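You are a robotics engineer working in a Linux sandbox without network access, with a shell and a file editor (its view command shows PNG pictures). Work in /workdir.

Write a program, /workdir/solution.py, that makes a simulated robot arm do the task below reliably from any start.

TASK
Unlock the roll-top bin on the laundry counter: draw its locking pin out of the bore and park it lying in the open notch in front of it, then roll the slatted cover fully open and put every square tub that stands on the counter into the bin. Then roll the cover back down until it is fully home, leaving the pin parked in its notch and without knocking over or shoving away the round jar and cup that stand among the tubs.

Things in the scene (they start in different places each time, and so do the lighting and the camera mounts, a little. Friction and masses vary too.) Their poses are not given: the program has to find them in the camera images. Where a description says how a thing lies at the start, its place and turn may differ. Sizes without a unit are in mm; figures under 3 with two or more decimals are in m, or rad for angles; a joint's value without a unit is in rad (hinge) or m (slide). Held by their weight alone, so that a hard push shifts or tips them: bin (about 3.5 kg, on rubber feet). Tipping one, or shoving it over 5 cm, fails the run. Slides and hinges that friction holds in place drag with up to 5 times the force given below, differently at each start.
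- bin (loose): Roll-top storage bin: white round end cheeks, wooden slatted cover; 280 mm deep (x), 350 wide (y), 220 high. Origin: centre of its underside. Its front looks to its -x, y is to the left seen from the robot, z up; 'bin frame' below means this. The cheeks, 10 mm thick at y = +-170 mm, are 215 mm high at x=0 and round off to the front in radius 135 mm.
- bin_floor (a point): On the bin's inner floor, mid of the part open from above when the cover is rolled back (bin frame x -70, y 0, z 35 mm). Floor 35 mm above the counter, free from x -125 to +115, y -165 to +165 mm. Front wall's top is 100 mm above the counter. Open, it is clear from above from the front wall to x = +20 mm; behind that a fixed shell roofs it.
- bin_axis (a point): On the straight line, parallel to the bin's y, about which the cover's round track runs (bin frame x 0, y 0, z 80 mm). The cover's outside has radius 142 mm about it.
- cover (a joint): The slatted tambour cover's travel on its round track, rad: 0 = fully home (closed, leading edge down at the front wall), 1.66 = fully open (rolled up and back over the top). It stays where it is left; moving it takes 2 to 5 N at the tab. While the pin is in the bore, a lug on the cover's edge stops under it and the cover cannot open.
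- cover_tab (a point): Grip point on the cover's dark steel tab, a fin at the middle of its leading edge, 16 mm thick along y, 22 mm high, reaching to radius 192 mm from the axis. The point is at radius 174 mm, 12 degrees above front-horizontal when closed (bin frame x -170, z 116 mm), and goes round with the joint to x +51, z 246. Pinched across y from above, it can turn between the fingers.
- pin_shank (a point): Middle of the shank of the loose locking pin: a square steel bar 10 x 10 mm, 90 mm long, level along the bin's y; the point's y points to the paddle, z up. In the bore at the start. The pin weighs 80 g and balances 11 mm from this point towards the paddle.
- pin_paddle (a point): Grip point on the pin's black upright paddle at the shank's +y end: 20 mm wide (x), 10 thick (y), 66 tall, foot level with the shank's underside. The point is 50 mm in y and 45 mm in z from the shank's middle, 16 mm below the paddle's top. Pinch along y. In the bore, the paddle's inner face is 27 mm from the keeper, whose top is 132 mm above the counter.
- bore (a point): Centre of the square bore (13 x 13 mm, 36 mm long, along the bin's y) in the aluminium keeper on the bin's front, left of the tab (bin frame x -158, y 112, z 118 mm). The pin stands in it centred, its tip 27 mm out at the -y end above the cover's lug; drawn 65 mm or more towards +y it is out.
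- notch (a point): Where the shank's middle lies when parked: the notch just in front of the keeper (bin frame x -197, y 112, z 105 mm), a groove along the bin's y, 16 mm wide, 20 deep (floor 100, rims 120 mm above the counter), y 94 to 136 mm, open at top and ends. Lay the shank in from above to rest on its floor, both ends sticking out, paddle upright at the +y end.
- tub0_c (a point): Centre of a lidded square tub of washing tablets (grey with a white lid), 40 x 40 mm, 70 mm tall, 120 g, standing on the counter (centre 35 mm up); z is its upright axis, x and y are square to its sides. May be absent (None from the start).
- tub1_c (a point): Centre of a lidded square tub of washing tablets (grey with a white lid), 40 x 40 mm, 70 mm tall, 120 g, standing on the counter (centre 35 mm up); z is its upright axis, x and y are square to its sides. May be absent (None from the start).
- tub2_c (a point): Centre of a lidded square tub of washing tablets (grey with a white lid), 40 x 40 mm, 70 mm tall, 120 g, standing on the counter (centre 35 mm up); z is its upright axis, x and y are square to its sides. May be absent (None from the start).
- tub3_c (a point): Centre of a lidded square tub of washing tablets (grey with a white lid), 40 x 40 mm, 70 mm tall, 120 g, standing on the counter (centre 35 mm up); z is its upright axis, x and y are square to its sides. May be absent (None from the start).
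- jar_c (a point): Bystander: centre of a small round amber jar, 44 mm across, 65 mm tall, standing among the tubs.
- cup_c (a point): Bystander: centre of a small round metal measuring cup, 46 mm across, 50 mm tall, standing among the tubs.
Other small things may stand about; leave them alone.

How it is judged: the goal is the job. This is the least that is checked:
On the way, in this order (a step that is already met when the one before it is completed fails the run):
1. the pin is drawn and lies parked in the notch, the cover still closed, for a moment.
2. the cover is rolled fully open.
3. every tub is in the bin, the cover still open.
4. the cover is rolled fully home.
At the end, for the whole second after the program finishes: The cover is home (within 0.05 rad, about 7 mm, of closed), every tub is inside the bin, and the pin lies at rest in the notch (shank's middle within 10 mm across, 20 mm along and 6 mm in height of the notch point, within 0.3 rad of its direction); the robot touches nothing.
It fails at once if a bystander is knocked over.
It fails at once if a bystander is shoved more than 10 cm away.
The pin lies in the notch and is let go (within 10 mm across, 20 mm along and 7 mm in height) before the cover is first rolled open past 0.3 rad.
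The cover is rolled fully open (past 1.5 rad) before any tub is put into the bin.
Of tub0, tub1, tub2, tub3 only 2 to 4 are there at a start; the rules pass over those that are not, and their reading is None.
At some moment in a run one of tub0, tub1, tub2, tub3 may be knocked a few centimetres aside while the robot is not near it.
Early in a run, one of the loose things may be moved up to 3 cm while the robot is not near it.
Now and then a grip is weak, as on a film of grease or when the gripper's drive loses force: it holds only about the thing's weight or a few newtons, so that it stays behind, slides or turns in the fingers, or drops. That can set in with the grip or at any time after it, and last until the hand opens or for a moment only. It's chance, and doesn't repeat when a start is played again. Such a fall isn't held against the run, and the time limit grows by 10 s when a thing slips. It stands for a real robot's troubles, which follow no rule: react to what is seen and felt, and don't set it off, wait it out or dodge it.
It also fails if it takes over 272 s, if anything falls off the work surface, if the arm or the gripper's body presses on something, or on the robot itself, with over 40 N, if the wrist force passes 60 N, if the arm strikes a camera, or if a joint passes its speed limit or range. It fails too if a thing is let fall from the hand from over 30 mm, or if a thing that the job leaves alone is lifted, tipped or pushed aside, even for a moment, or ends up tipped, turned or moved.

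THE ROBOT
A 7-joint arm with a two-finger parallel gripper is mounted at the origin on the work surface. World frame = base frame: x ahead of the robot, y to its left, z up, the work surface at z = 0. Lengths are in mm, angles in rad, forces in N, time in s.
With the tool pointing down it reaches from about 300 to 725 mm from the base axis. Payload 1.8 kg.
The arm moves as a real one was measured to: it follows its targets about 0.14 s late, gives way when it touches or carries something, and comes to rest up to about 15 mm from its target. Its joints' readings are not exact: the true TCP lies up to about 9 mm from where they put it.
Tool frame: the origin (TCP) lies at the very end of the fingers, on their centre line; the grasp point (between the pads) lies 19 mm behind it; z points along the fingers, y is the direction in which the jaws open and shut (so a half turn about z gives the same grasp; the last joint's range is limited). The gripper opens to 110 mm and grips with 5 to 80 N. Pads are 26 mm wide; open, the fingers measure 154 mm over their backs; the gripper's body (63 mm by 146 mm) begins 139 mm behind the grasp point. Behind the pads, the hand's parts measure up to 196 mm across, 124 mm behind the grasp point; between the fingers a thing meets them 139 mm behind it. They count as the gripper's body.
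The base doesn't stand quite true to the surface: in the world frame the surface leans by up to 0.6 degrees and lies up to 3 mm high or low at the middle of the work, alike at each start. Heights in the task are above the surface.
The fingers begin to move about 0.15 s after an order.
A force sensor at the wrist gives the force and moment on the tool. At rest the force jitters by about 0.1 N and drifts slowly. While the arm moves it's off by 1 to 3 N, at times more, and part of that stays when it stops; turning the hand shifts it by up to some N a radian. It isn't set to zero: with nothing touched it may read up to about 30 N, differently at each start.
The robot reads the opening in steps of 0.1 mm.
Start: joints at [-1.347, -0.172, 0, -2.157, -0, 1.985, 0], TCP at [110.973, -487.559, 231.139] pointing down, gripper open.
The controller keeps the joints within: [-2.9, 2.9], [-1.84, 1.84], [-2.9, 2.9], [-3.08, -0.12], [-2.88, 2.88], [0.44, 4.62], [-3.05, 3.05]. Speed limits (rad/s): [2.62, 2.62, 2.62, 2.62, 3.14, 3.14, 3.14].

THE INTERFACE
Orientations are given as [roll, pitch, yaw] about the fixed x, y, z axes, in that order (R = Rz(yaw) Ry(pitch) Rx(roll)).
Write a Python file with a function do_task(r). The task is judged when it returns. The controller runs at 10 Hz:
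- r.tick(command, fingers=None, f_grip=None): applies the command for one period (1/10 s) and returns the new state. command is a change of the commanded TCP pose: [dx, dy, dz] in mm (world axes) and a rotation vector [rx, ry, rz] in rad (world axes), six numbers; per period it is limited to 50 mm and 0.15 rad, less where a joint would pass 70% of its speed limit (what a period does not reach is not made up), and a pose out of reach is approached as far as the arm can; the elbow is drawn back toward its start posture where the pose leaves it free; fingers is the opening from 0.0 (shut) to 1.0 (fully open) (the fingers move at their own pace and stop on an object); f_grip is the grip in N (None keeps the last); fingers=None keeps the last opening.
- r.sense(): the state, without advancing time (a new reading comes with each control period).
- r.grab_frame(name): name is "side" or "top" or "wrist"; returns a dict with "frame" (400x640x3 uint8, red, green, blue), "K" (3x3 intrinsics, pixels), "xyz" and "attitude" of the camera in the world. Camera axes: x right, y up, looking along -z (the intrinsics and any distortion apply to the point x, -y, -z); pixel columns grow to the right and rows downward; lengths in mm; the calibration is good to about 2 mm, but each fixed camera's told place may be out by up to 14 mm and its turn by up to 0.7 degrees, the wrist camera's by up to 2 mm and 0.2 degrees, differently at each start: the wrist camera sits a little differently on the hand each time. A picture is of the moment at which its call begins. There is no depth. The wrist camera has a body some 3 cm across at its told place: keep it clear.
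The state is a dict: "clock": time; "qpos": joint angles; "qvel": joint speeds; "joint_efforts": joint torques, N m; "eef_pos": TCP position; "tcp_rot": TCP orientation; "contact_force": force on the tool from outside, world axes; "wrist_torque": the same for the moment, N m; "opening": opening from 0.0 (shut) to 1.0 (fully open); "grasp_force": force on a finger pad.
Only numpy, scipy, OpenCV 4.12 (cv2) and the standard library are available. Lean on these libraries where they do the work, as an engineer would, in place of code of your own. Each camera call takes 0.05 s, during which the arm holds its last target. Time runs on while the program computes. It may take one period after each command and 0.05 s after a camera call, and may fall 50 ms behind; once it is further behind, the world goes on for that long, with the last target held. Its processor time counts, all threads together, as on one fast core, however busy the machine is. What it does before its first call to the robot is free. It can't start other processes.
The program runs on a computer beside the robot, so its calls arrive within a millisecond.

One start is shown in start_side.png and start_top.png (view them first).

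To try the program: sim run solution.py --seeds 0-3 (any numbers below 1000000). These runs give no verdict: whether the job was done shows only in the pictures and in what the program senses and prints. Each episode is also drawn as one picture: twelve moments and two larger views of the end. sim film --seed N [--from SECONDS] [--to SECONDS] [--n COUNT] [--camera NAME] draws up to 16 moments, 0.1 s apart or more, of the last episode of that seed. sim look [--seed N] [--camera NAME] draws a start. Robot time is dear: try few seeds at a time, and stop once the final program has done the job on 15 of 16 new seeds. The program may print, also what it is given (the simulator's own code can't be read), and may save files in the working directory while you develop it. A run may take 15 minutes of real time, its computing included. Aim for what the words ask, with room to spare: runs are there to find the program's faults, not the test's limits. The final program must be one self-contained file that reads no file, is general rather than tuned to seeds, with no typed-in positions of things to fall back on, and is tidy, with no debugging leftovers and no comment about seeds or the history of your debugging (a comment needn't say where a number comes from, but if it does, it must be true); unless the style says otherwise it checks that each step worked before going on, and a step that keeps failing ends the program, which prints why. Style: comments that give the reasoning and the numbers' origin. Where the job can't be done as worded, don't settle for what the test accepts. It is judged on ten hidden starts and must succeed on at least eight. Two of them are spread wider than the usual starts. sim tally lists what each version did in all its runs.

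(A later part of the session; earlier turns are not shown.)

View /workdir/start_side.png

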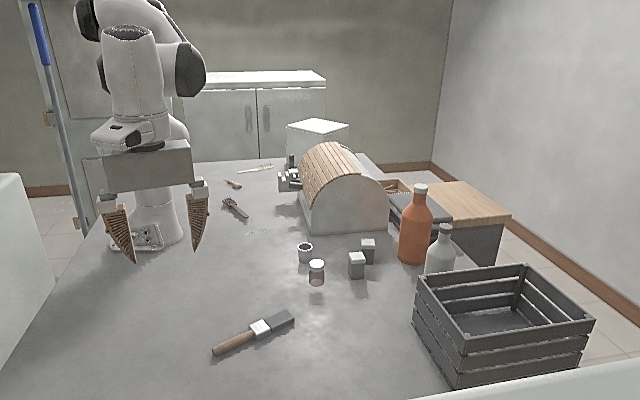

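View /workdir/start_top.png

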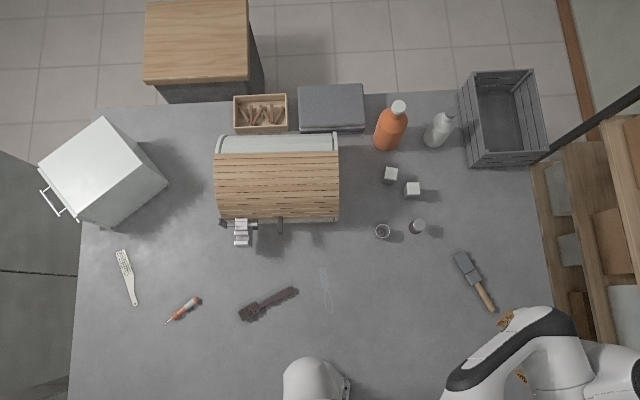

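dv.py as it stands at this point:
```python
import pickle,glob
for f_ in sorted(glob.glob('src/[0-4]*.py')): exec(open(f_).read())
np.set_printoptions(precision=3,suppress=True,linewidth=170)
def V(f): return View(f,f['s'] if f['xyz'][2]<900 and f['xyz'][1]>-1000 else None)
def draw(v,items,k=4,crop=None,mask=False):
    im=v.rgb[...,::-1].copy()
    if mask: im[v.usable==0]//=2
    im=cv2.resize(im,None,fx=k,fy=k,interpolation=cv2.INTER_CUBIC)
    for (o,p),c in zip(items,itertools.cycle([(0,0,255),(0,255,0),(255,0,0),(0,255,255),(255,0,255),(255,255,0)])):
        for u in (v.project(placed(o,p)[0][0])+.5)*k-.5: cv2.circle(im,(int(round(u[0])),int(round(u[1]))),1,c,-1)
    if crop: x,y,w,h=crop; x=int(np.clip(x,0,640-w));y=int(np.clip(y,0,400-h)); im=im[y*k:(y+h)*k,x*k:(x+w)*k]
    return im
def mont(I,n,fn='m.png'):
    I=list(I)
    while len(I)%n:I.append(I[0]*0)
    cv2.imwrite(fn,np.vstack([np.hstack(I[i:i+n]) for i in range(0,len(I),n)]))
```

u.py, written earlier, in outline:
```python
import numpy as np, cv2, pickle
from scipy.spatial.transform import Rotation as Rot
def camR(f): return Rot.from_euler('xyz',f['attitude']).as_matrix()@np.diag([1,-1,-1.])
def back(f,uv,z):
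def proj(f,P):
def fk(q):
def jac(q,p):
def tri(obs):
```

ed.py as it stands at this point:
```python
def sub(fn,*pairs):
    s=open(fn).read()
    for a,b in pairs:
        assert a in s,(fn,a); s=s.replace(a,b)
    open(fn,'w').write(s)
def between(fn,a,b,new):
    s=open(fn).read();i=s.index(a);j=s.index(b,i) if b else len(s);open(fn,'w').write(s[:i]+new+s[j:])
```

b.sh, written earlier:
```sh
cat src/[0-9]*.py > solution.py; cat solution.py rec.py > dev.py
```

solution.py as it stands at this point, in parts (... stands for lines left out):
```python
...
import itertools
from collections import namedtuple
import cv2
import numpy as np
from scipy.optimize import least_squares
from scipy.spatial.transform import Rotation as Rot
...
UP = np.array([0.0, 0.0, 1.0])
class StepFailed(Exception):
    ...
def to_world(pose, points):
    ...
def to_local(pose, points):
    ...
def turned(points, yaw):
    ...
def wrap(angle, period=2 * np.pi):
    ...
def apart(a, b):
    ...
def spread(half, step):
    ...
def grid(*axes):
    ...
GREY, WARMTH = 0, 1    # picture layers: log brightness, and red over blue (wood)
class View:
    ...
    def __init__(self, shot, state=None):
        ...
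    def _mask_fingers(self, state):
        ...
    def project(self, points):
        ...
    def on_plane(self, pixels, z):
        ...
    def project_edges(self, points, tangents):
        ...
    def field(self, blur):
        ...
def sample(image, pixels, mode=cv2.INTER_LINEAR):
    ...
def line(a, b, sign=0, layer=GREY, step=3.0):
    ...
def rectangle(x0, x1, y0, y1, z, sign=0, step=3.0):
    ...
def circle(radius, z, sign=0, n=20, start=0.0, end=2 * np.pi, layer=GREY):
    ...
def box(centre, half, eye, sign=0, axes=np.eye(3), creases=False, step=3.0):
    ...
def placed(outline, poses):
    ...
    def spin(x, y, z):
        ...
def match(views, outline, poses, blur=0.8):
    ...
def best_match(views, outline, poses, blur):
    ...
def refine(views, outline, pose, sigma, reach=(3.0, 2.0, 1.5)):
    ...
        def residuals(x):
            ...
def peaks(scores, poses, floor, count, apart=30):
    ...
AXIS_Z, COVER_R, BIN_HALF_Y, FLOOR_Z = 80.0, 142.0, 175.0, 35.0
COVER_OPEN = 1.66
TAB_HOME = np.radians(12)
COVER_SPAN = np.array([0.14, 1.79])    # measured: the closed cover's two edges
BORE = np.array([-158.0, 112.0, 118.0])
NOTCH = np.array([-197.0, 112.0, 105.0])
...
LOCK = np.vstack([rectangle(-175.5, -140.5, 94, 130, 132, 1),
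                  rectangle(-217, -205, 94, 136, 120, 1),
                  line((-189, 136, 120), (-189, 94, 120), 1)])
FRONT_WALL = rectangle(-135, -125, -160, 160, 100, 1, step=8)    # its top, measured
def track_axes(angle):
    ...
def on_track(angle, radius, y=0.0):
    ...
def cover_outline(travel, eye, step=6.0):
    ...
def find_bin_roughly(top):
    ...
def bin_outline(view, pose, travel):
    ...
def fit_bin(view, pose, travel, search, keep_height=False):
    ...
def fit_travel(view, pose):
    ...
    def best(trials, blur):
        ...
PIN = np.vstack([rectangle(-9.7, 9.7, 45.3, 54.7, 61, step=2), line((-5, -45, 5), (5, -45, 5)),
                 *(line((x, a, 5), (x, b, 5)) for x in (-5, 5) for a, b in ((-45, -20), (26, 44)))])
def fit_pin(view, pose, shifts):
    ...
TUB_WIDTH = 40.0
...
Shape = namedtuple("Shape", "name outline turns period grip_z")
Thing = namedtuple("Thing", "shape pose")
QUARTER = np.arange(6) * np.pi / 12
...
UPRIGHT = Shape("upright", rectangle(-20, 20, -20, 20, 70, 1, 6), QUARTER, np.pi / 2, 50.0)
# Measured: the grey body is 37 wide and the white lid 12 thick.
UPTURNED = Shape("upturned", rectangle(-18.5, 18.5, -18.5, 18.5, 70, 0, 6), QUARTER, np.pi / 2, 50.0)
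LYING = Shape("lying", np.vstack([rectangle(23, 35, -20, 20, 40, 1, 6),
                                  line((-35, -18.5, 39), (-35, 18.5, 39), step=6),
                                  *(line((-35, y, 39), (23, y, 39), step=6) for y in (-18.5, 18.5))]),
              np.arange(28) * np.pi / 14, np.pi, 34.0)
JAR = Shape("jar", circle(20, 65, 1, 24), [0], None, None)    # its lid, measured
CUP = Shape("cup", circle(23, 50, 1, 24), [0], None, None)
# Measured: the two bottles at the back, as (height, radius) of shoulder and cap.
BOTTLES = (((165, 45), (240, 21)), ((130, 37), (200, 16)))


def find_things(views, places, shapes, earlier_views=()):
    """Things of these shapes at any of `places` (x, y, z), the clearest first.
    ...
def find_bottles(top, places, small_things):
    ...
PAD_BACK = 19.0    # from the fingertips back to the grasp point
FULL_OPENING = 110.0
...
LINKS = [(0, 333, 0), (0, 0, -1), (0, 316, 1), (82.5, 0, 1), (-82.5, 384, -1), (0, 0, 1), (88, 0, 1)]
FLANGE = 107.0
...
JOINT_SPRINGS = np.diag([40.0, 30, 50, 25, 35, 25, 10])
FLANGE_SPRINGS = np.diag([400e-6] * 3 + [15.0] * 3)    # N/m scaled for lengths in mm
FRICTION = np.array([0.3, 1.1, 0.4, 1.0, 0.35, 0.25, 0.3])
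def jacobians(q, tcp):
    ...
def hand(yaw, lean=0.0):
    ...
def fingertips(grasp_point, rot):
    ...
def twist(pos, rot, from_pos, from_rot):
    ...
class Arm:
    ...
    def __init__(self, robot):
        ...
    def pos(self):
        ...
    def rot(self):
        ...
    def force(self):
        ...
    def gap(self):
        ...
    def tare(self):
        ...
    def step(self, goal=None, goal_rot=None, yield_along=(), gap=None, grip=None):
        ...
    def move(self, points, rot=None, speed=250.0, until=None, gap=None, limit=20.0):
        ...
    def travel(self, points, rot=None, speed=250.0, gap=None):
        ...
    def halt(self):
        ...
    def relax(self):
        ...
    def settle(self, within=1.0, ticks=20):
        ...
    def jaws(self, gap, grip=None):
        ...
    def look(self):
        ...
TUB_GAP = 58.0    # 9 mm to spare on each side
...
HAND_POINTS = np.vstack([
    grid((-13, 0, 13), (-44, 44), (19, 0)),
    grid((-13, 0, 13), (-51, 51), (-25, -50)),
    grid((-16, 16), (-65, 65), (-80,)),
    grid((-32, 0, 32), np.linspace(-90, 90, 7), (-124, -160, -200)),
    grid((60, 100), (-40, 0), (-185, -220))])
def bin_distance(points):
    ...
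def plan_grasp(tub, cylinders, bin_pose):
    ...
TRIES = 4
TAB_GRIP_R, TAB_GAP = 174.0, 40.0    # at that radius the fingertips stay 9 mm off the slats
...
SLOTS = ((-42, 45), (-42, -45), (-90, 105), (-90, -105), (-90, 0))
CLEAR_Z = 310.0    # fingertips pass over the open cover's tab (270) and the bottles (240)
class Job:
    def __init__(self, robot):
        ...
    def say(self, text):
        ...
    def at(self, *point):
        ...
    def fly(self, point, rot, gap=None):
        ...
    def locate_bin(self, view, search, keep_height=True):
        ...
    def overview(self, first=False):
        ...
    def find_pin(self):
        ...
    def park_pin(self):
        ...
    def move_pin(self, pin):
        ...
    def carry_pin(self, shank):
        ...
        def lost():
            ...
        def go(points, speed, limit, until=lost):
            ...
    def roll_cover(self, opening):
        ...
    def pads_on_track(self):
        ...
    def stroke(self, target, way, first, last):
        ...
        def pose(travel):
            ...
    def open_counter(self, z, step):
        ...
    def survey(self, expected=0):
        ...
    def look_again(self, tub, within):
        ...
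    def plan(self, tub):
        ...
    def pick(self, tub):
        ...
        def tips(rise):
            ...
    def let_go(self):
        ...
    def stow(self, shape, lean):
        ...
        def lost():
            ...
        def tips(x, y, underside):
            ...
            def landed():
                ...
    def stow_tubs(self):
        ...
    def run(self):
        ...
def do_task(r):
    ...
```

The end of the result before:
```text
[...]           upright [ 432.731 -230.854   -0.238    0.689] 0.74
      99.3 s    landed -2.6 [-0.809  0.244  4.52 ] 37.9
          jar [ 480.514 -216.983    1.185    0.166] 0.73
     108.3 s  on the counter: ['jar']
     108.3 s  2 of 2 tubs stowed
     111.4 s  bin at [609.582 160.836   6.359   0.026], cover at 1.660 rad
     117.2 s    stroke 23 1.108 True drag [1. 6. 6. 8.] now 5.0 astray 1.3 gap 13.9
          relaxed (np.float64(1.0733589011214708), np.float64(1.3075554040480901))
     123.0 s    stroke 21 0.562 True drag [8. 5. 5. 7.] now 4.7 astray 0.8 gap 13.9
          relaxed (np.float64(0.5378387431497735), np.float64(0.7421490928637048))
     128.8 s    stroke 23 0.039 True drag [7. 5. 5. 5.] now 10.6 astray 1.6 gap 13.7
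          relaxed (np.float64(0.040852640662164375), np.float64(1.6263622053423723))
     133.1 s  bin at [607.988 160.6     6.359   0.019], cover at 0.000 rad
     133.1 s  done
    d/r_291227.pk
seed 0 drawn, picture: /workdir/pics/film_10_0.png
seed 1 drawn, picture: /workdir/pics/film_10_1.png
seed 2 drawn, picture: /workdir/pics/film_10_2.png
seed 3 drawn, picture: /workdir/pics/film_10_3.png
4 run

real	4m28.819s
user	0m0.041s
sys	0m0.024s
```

```bash
cd /workdir; cat > t10.py <<'E'
from dv import *
from u import plot
F,L=pickle.load(open('d/r_291227.pk','rb'))
W=[V(f) for f in F[1:4]]
mont([draw(w,[],2,(100,0,440,260)) for w in W]+[draw(V(F[-3]),[],2,(100,0,440,260))],2)
o=[]
for fn in ('288016','260652','279130','291227'):
    F,L=pickle.load(open(f'd/r_{fn}.pk','rb'));o.append(([[l[2]['grasp_force'] for l in L],[l[2]['opening']*110-60 for l in L]],65))
plot(o,'m2.png',1900,220)
E
python3 t10.py
```

View /workdir/m.png

View /workdir/m2.png

View /workdir/pics/film_10_2.png

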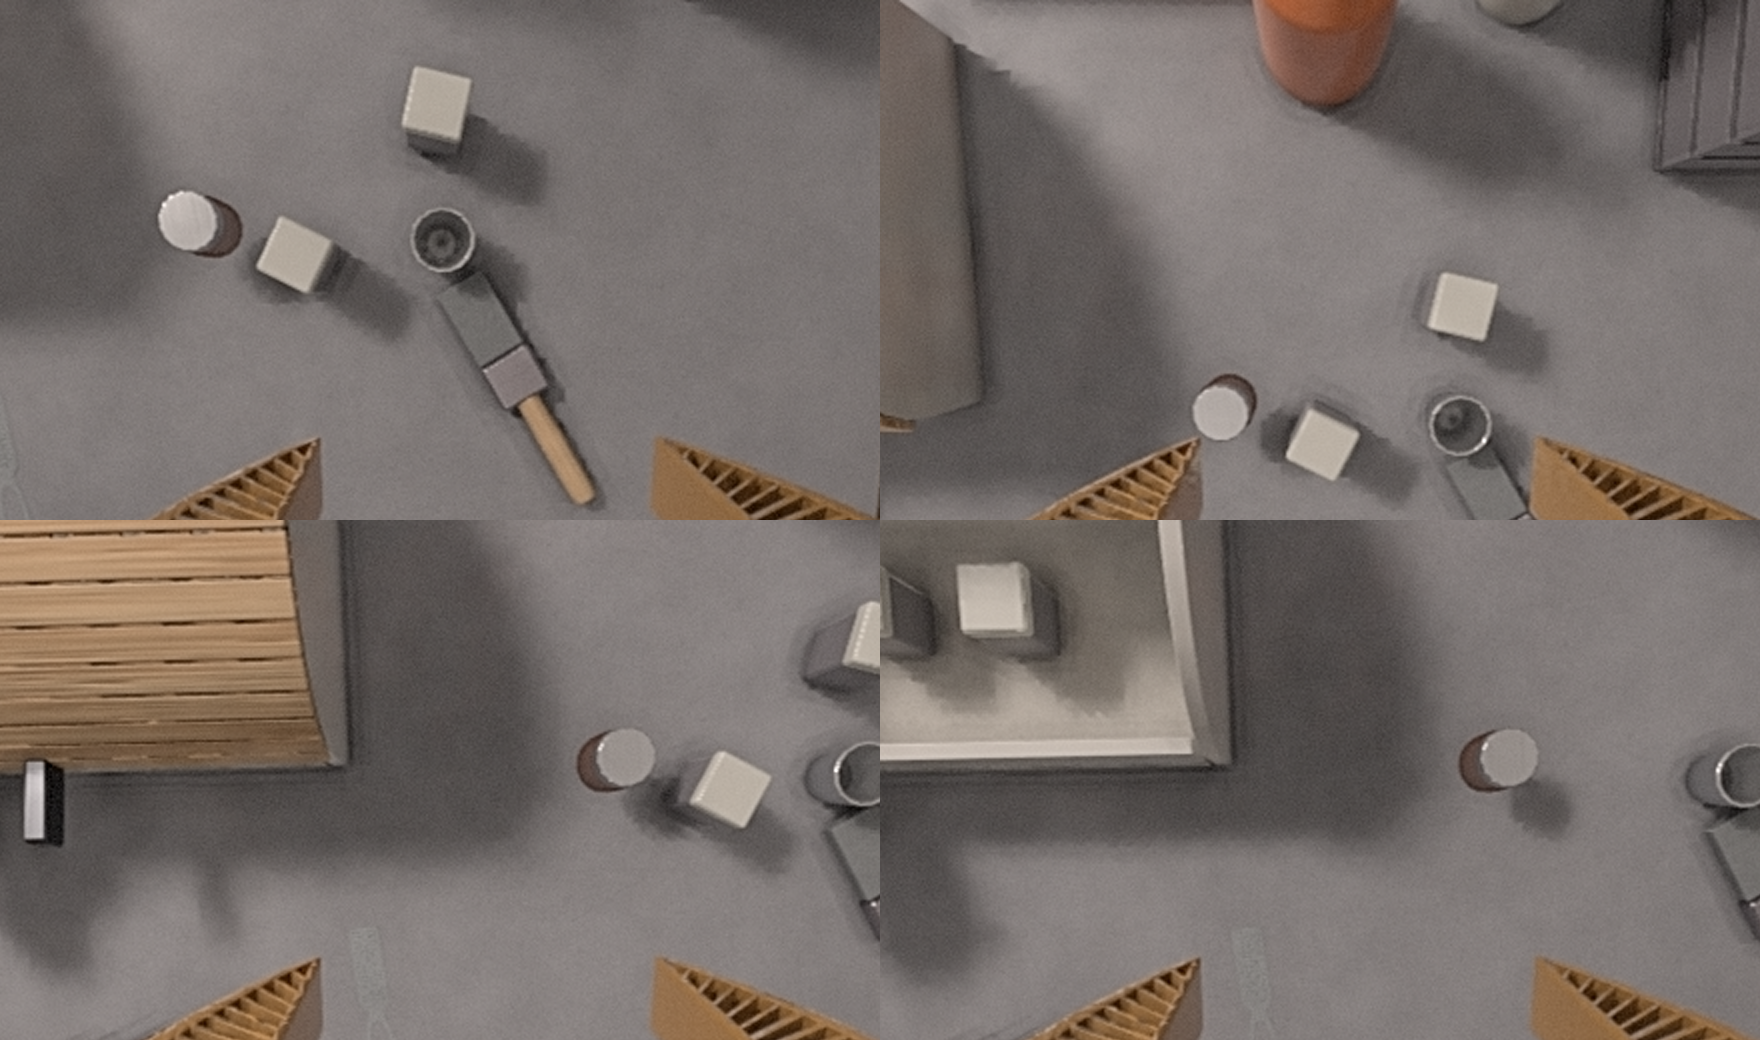

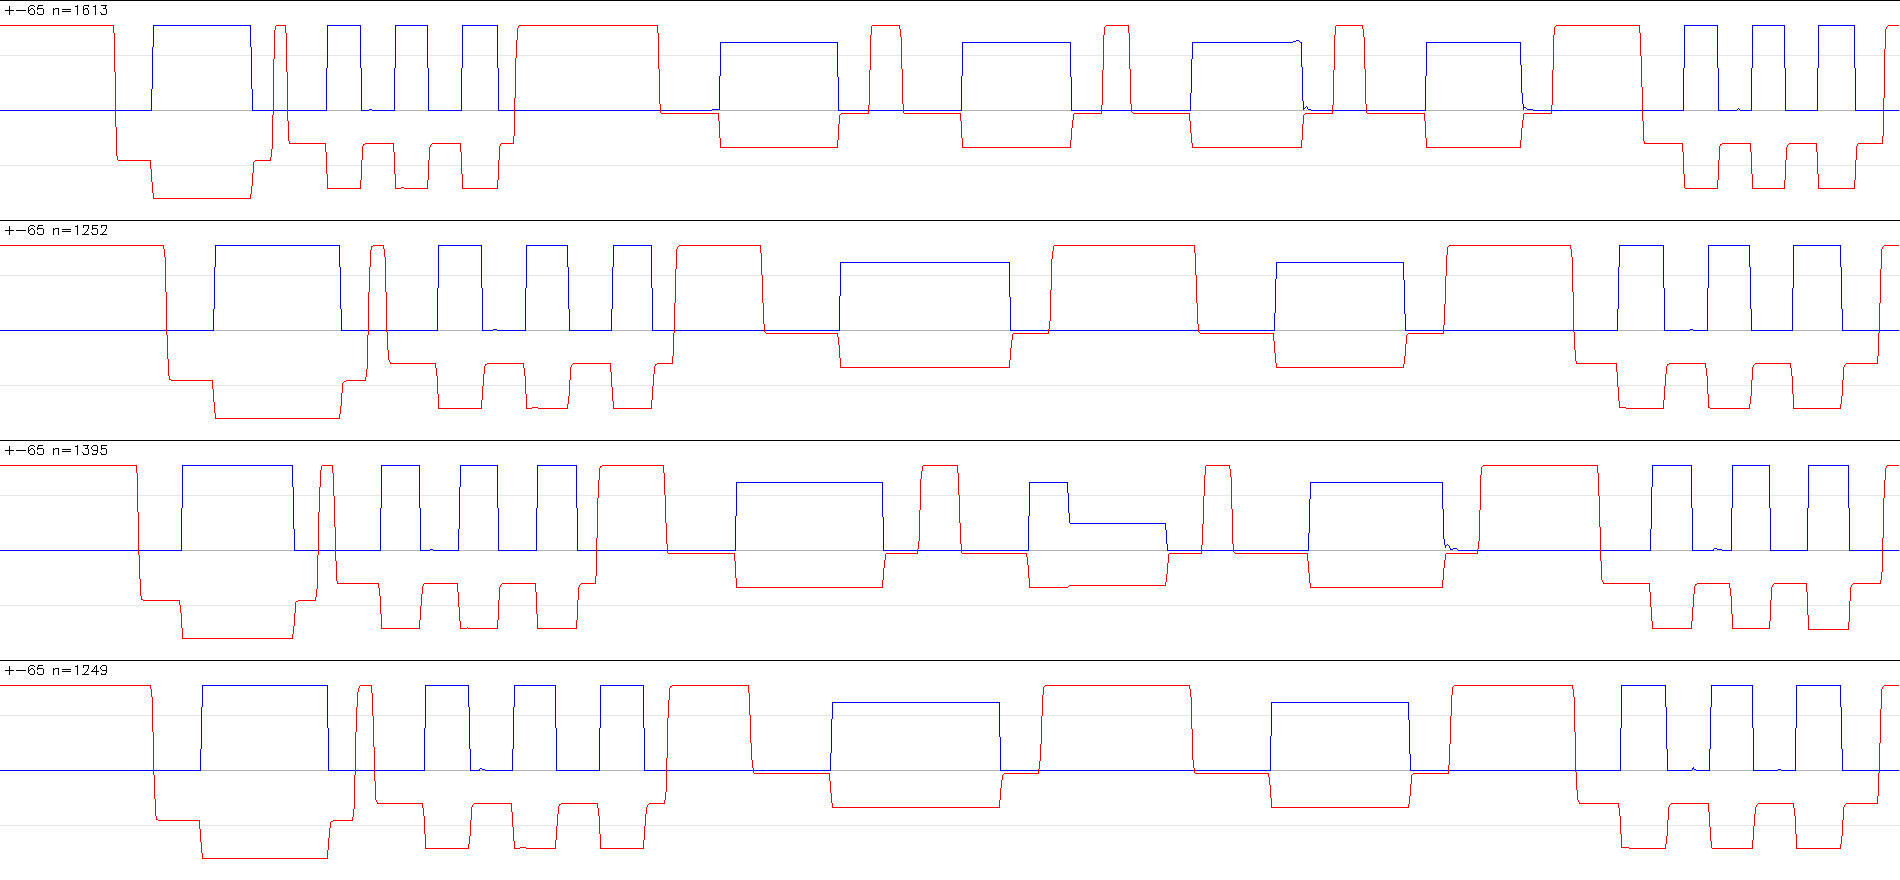

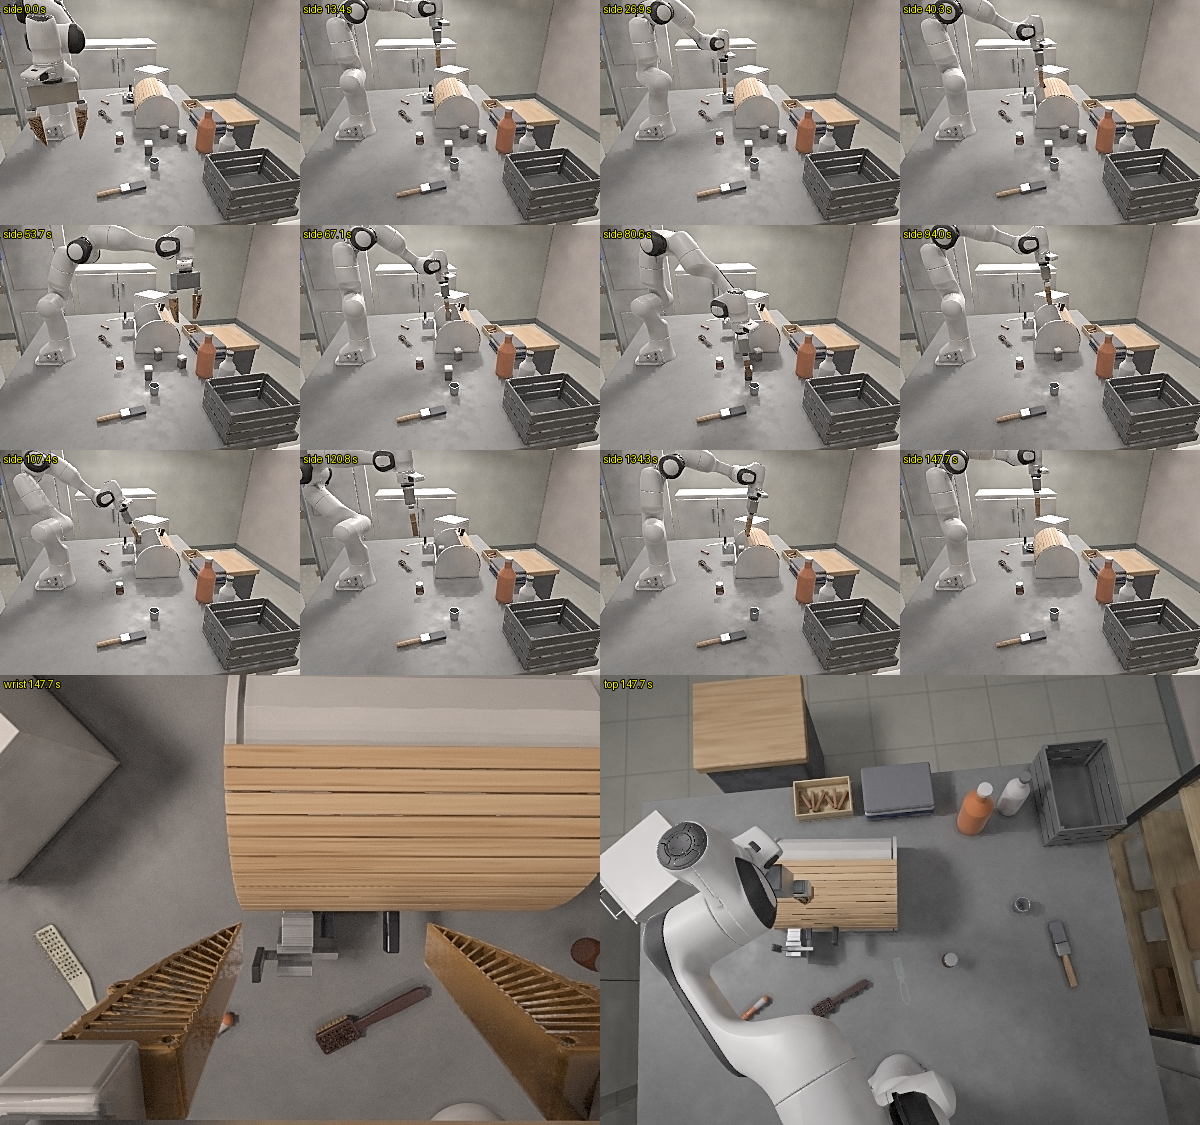

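```bash
cd /workdir; python3 - <<'E'
from ed import *
sub('src/2scene.py',('CUP = Shape("cup", circle(23, 50, 1, 24), [0], None, None)','''# The cup's thin rim is bright or dull as the light falls, so either way counts.
CUP = Shape("cup", np.vstack([circle(r, 50, 0, 24) for r in (20.5, 23)]), [0], None, None)'''))
E
cat > t11.py <<'E'
from dv import *
for fn in ('288016','260652','279130','291227','297424'):
    F,L=pickle.load(open(f'd/r_{fn}.pk','rb'));print(fn)
    W=[V(f) for f in F[1:4]]
    find_things(W,grid(np.arange(280,720,4),np.arange(-560,-50,4),[2]),(UPRIGHT,JAR,CUP))
    L0=LOCK.copy();L0[:,7]=0
    for f in F[4:]:
        l=to_local(f['bin'],f['s']['eef_pos'])
        if l[1]>60:
            v=V(f);p=fit_bin(v,f['bin'],f['travel'],12,True)
            if p is not None: print('   ',l.round(),match([v],LOCK,p),match([v],L0,p))
E
python3 t11.py
cat > x1.py <<'E'

def _run(self):
    a=self.arm
    self.overview(True)
    pin=self.find_pin();g=to_world(pin,[0,50,25]);a.travel([g+60*UP],gap=30);a.settle();a.move([g],speed=70);a.jaws(0,50)
    k=int(abs(self.top.eye[0]*1000))%3;print('k',k)
    a.move([g+turned([0,76,1],self.bin[3])],speed=45)
    if k: a.move([g+turned([-20*k,72-12*k,17],self.bin[3])],speed=80)
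    a.jaws(10.5);a.jaws(30)
    a.travel([a.goal+80*UP],gap=110)
    for p in ((-260,150,230),(-300,230,200)): a.travel([self.at(*p)],hand(self.bin[3],.1));a.look()
Job.run=_run
E
sh b.sh; cat solution.py x1.py rec.py > x.py; mkdir -p keep; mv d/r_* keep/; sim run x.py --seeds 0-3; python3 -c "
from dv import *
mont([f['frame'][...,::-1] for fn in sorted(glob.glob('d/r_*')) for f in pickle.load(open(fn,'rb'))[0][-2:]],2)"
```

View /workdir/m.png

```text
288016
      jar [ 597.964 -218.122    1.919    0.001] 0.72
      upright [ 483.113 -208.488    1.262    0.957] 0.72
      upright [ 434.382 -316.731   -1.032    0.32 ] 0.69
      upright [ 403.806 -172.86     1.081    0.085] 0.65
      upright [ 548.183 -332.92    -2.908    0.484] 0.65
      cup [ 335.108 -307.199    5.049    0.148] 0.55
      cup [ 348.02  -500.011   -8.416   -0.097] 0.28
    [-101.   92.  340.] [0.644] [0.646]
    [-216.  133.  226.] [0.671] [0.671]
    [-219.  133.  226.] [0.689] [0.689]
    [-108.   87.  338.] [0.742] [0.742]
    [-102.   92.  340.] [0.713] [0.713]
    [-99.  94. 343.] [0.744] [0.744]
260652
      jar [ 542.642 -201.279    1.382   -0.105] 0.66
      upright [ 496.663 -108.354   -0.573    0.673] 0.64
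      upright [ 528.621 -446.922   -0.982    1.182] 0.62
      cup [ 476.209 -384.12    -1.39     0.083] 0.54
    [-101.   92.  340.] [0.715] [0.715]
    [-103.   90.  340.] [0.724] [0.724]
    [-217.  133.  226.] [0.682] [0.704]
    [-219.  134.  226.] [0.704] [0.704]
    [-107.   88.  339.] [0.711] [0.711]
    [-101.   92.  340.] [0.724] [0.724]
    [-99.  94. 345.] [0.532] [0.544]
279130
      upright [ 664.542 -239.485    2.343    0.371] 0.7
      upright [ 463.533 -310.885   -0.065   -0.117] 0.66
      jar [ 326.237 -190.072   -0.908    0.196] 0.66
      upright [ 581.364 -171.864   -0.371    0.31 ] 0.66
      cup [ 467.593 -432.96     0.36    -0.188] 0.5
    [-101.   93.  340.] [0.505] [0.509]
    [-217.  134.  226.] [0.6] [0.6]
    [-219.  133.  226.] [0.658] [0.658]
    [-107.   87.  339.] [0.533] [0.554]
    [-101.   93.  340.] [0.458] [0.53]
    [-99.  95. 344.] [0.57] [0.582]
291227
      jar [ 479.943 -218.526    1.235    0.133] 0.73
      upright [ 457.378 -291.14    -0.773    1.109] 0.69
      upright [ 555.794 -388.062    1.359    1.351] 0.64
      cup [ 467.56  -394.549    0.275   -0.218] 0.5
    [-101.   92.  339.] [0.732] [0.732]
    [-217.  134.  226.] [0.809] [0.809]
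    [-219.  133.  226.] [0.82] [0.82]
    [-107.   88.  339.] [0.707] [0.707]
    [-101.   92.  339.] [0.729] [0.729]
    [-99.  95. 344.] [0.742] [0.743]
297424
      upright [ 428.356 -196.08    -0.989    0.574] 0.69
      upright [ 550.722 -137.555    0.656   -0.072] 0.68
      upright [ 631.086 -335.123   -4.764   -0.118] 0.67
      jar [ 577.598 -395.381    2.926   -0.193] 0.62
      cup [ 426.873 -331.966    1.763   -0.229] 0.55
      upright [ 483.709 -394.842    3.566    0.223] 0.44
      cup [ 376.564 -472.673  -22.088   -0.058] 0.35
    [-124.   91.  329.] [0.702] [0.702]
    [-216.  134.  223.] [0.763] [0.763]
    [-219.  133.  226.] [0.765] [0.765]
    [-118.   93.  334.] [0.72] [0.72]
    [-121.   92.  330.] [0.7] [0.7]
    [-118.   94.  334.] [0.717] [0.717]
    [-120.   90.  328.] [0.604] [0.604]
    [-120.   90.  328.] [0.623] [0.623]
    [-120.   91.  328.] [0.651] [0.651]
seed 0: ran (19.69 s, 0.94 s of it while the program computed)
  peaks (forces smoothed over 0.04 s; joint_speed as a share of its limit): {'wrist_N': 2.97, 'joint_speed': 0.32}
  printed:
       4.8 s  bin at [591.288  48.53    6.732  -0.116], cover at 0.000 rad
       6.9 s  pin at [-158.   111.8  116.5] 0.003, match 0.72 0.23
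    k 1
    d/r_288016.pk
seed 1: ran (20.07 s, 0.97 s of it while the program computed)
  peaks (forces smoothed over 0.04 s; joint_speed as a share of its limit): {'wrist_N': 1.76, 'joint_speed': 0.37}
  printed:
       6.2 s  bin at [588.6   192.288   8.646   0.107], cover at 0.000 rad
       8.4 s  pin at [-157.8  111.6  116.5] 0.007, match 0.63 0.20
    k 0
    d/r_260652.pk
seed 2: ran (19.45 s, 0.4 s of it while the program computed)
  peaks (forces smoothed over 0.04 s; joint_speed as a share of its limit): {'wrist_N': 2.98, 'joint_speed': 0.31}
  printed:
       4.6 s  bin at [582.069 119.453   3.888  -0.097], cover at 0.000 rad
       6.7 s  pin at [-157.7  112.2  116.5] 0.006, match 0.72 0.22
    k 1
    d/r_279130.pk
seed 3: ran (20.06 s, 0.81 s of it while the program computed)
  peaks (forces smoothed over 0.04 s; joint_speed as a share of its limit): {'wrist_N': 4.2, 'joint_speed': 0.29}
  printed:
       5.0 s  bin at [608.064 159.314   6.292   0.019], cover at 0.000 rad
       7.3 s  pin at [-157.7  112.3  116.5] -0.005, match 0.76 0.23
    k 2
    d/r_291227.pk
seed 0 drawn, picture: /workdir/pics/film_14_0.png
seed 1 drawn, picture: /workdir/pics/film_14_1.png
seed 2 drawn, picture: /workdir/pics/film_14_2.png
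seed 3 drawn, picture: /workdir/pics/film_14_3.png
4 run
```

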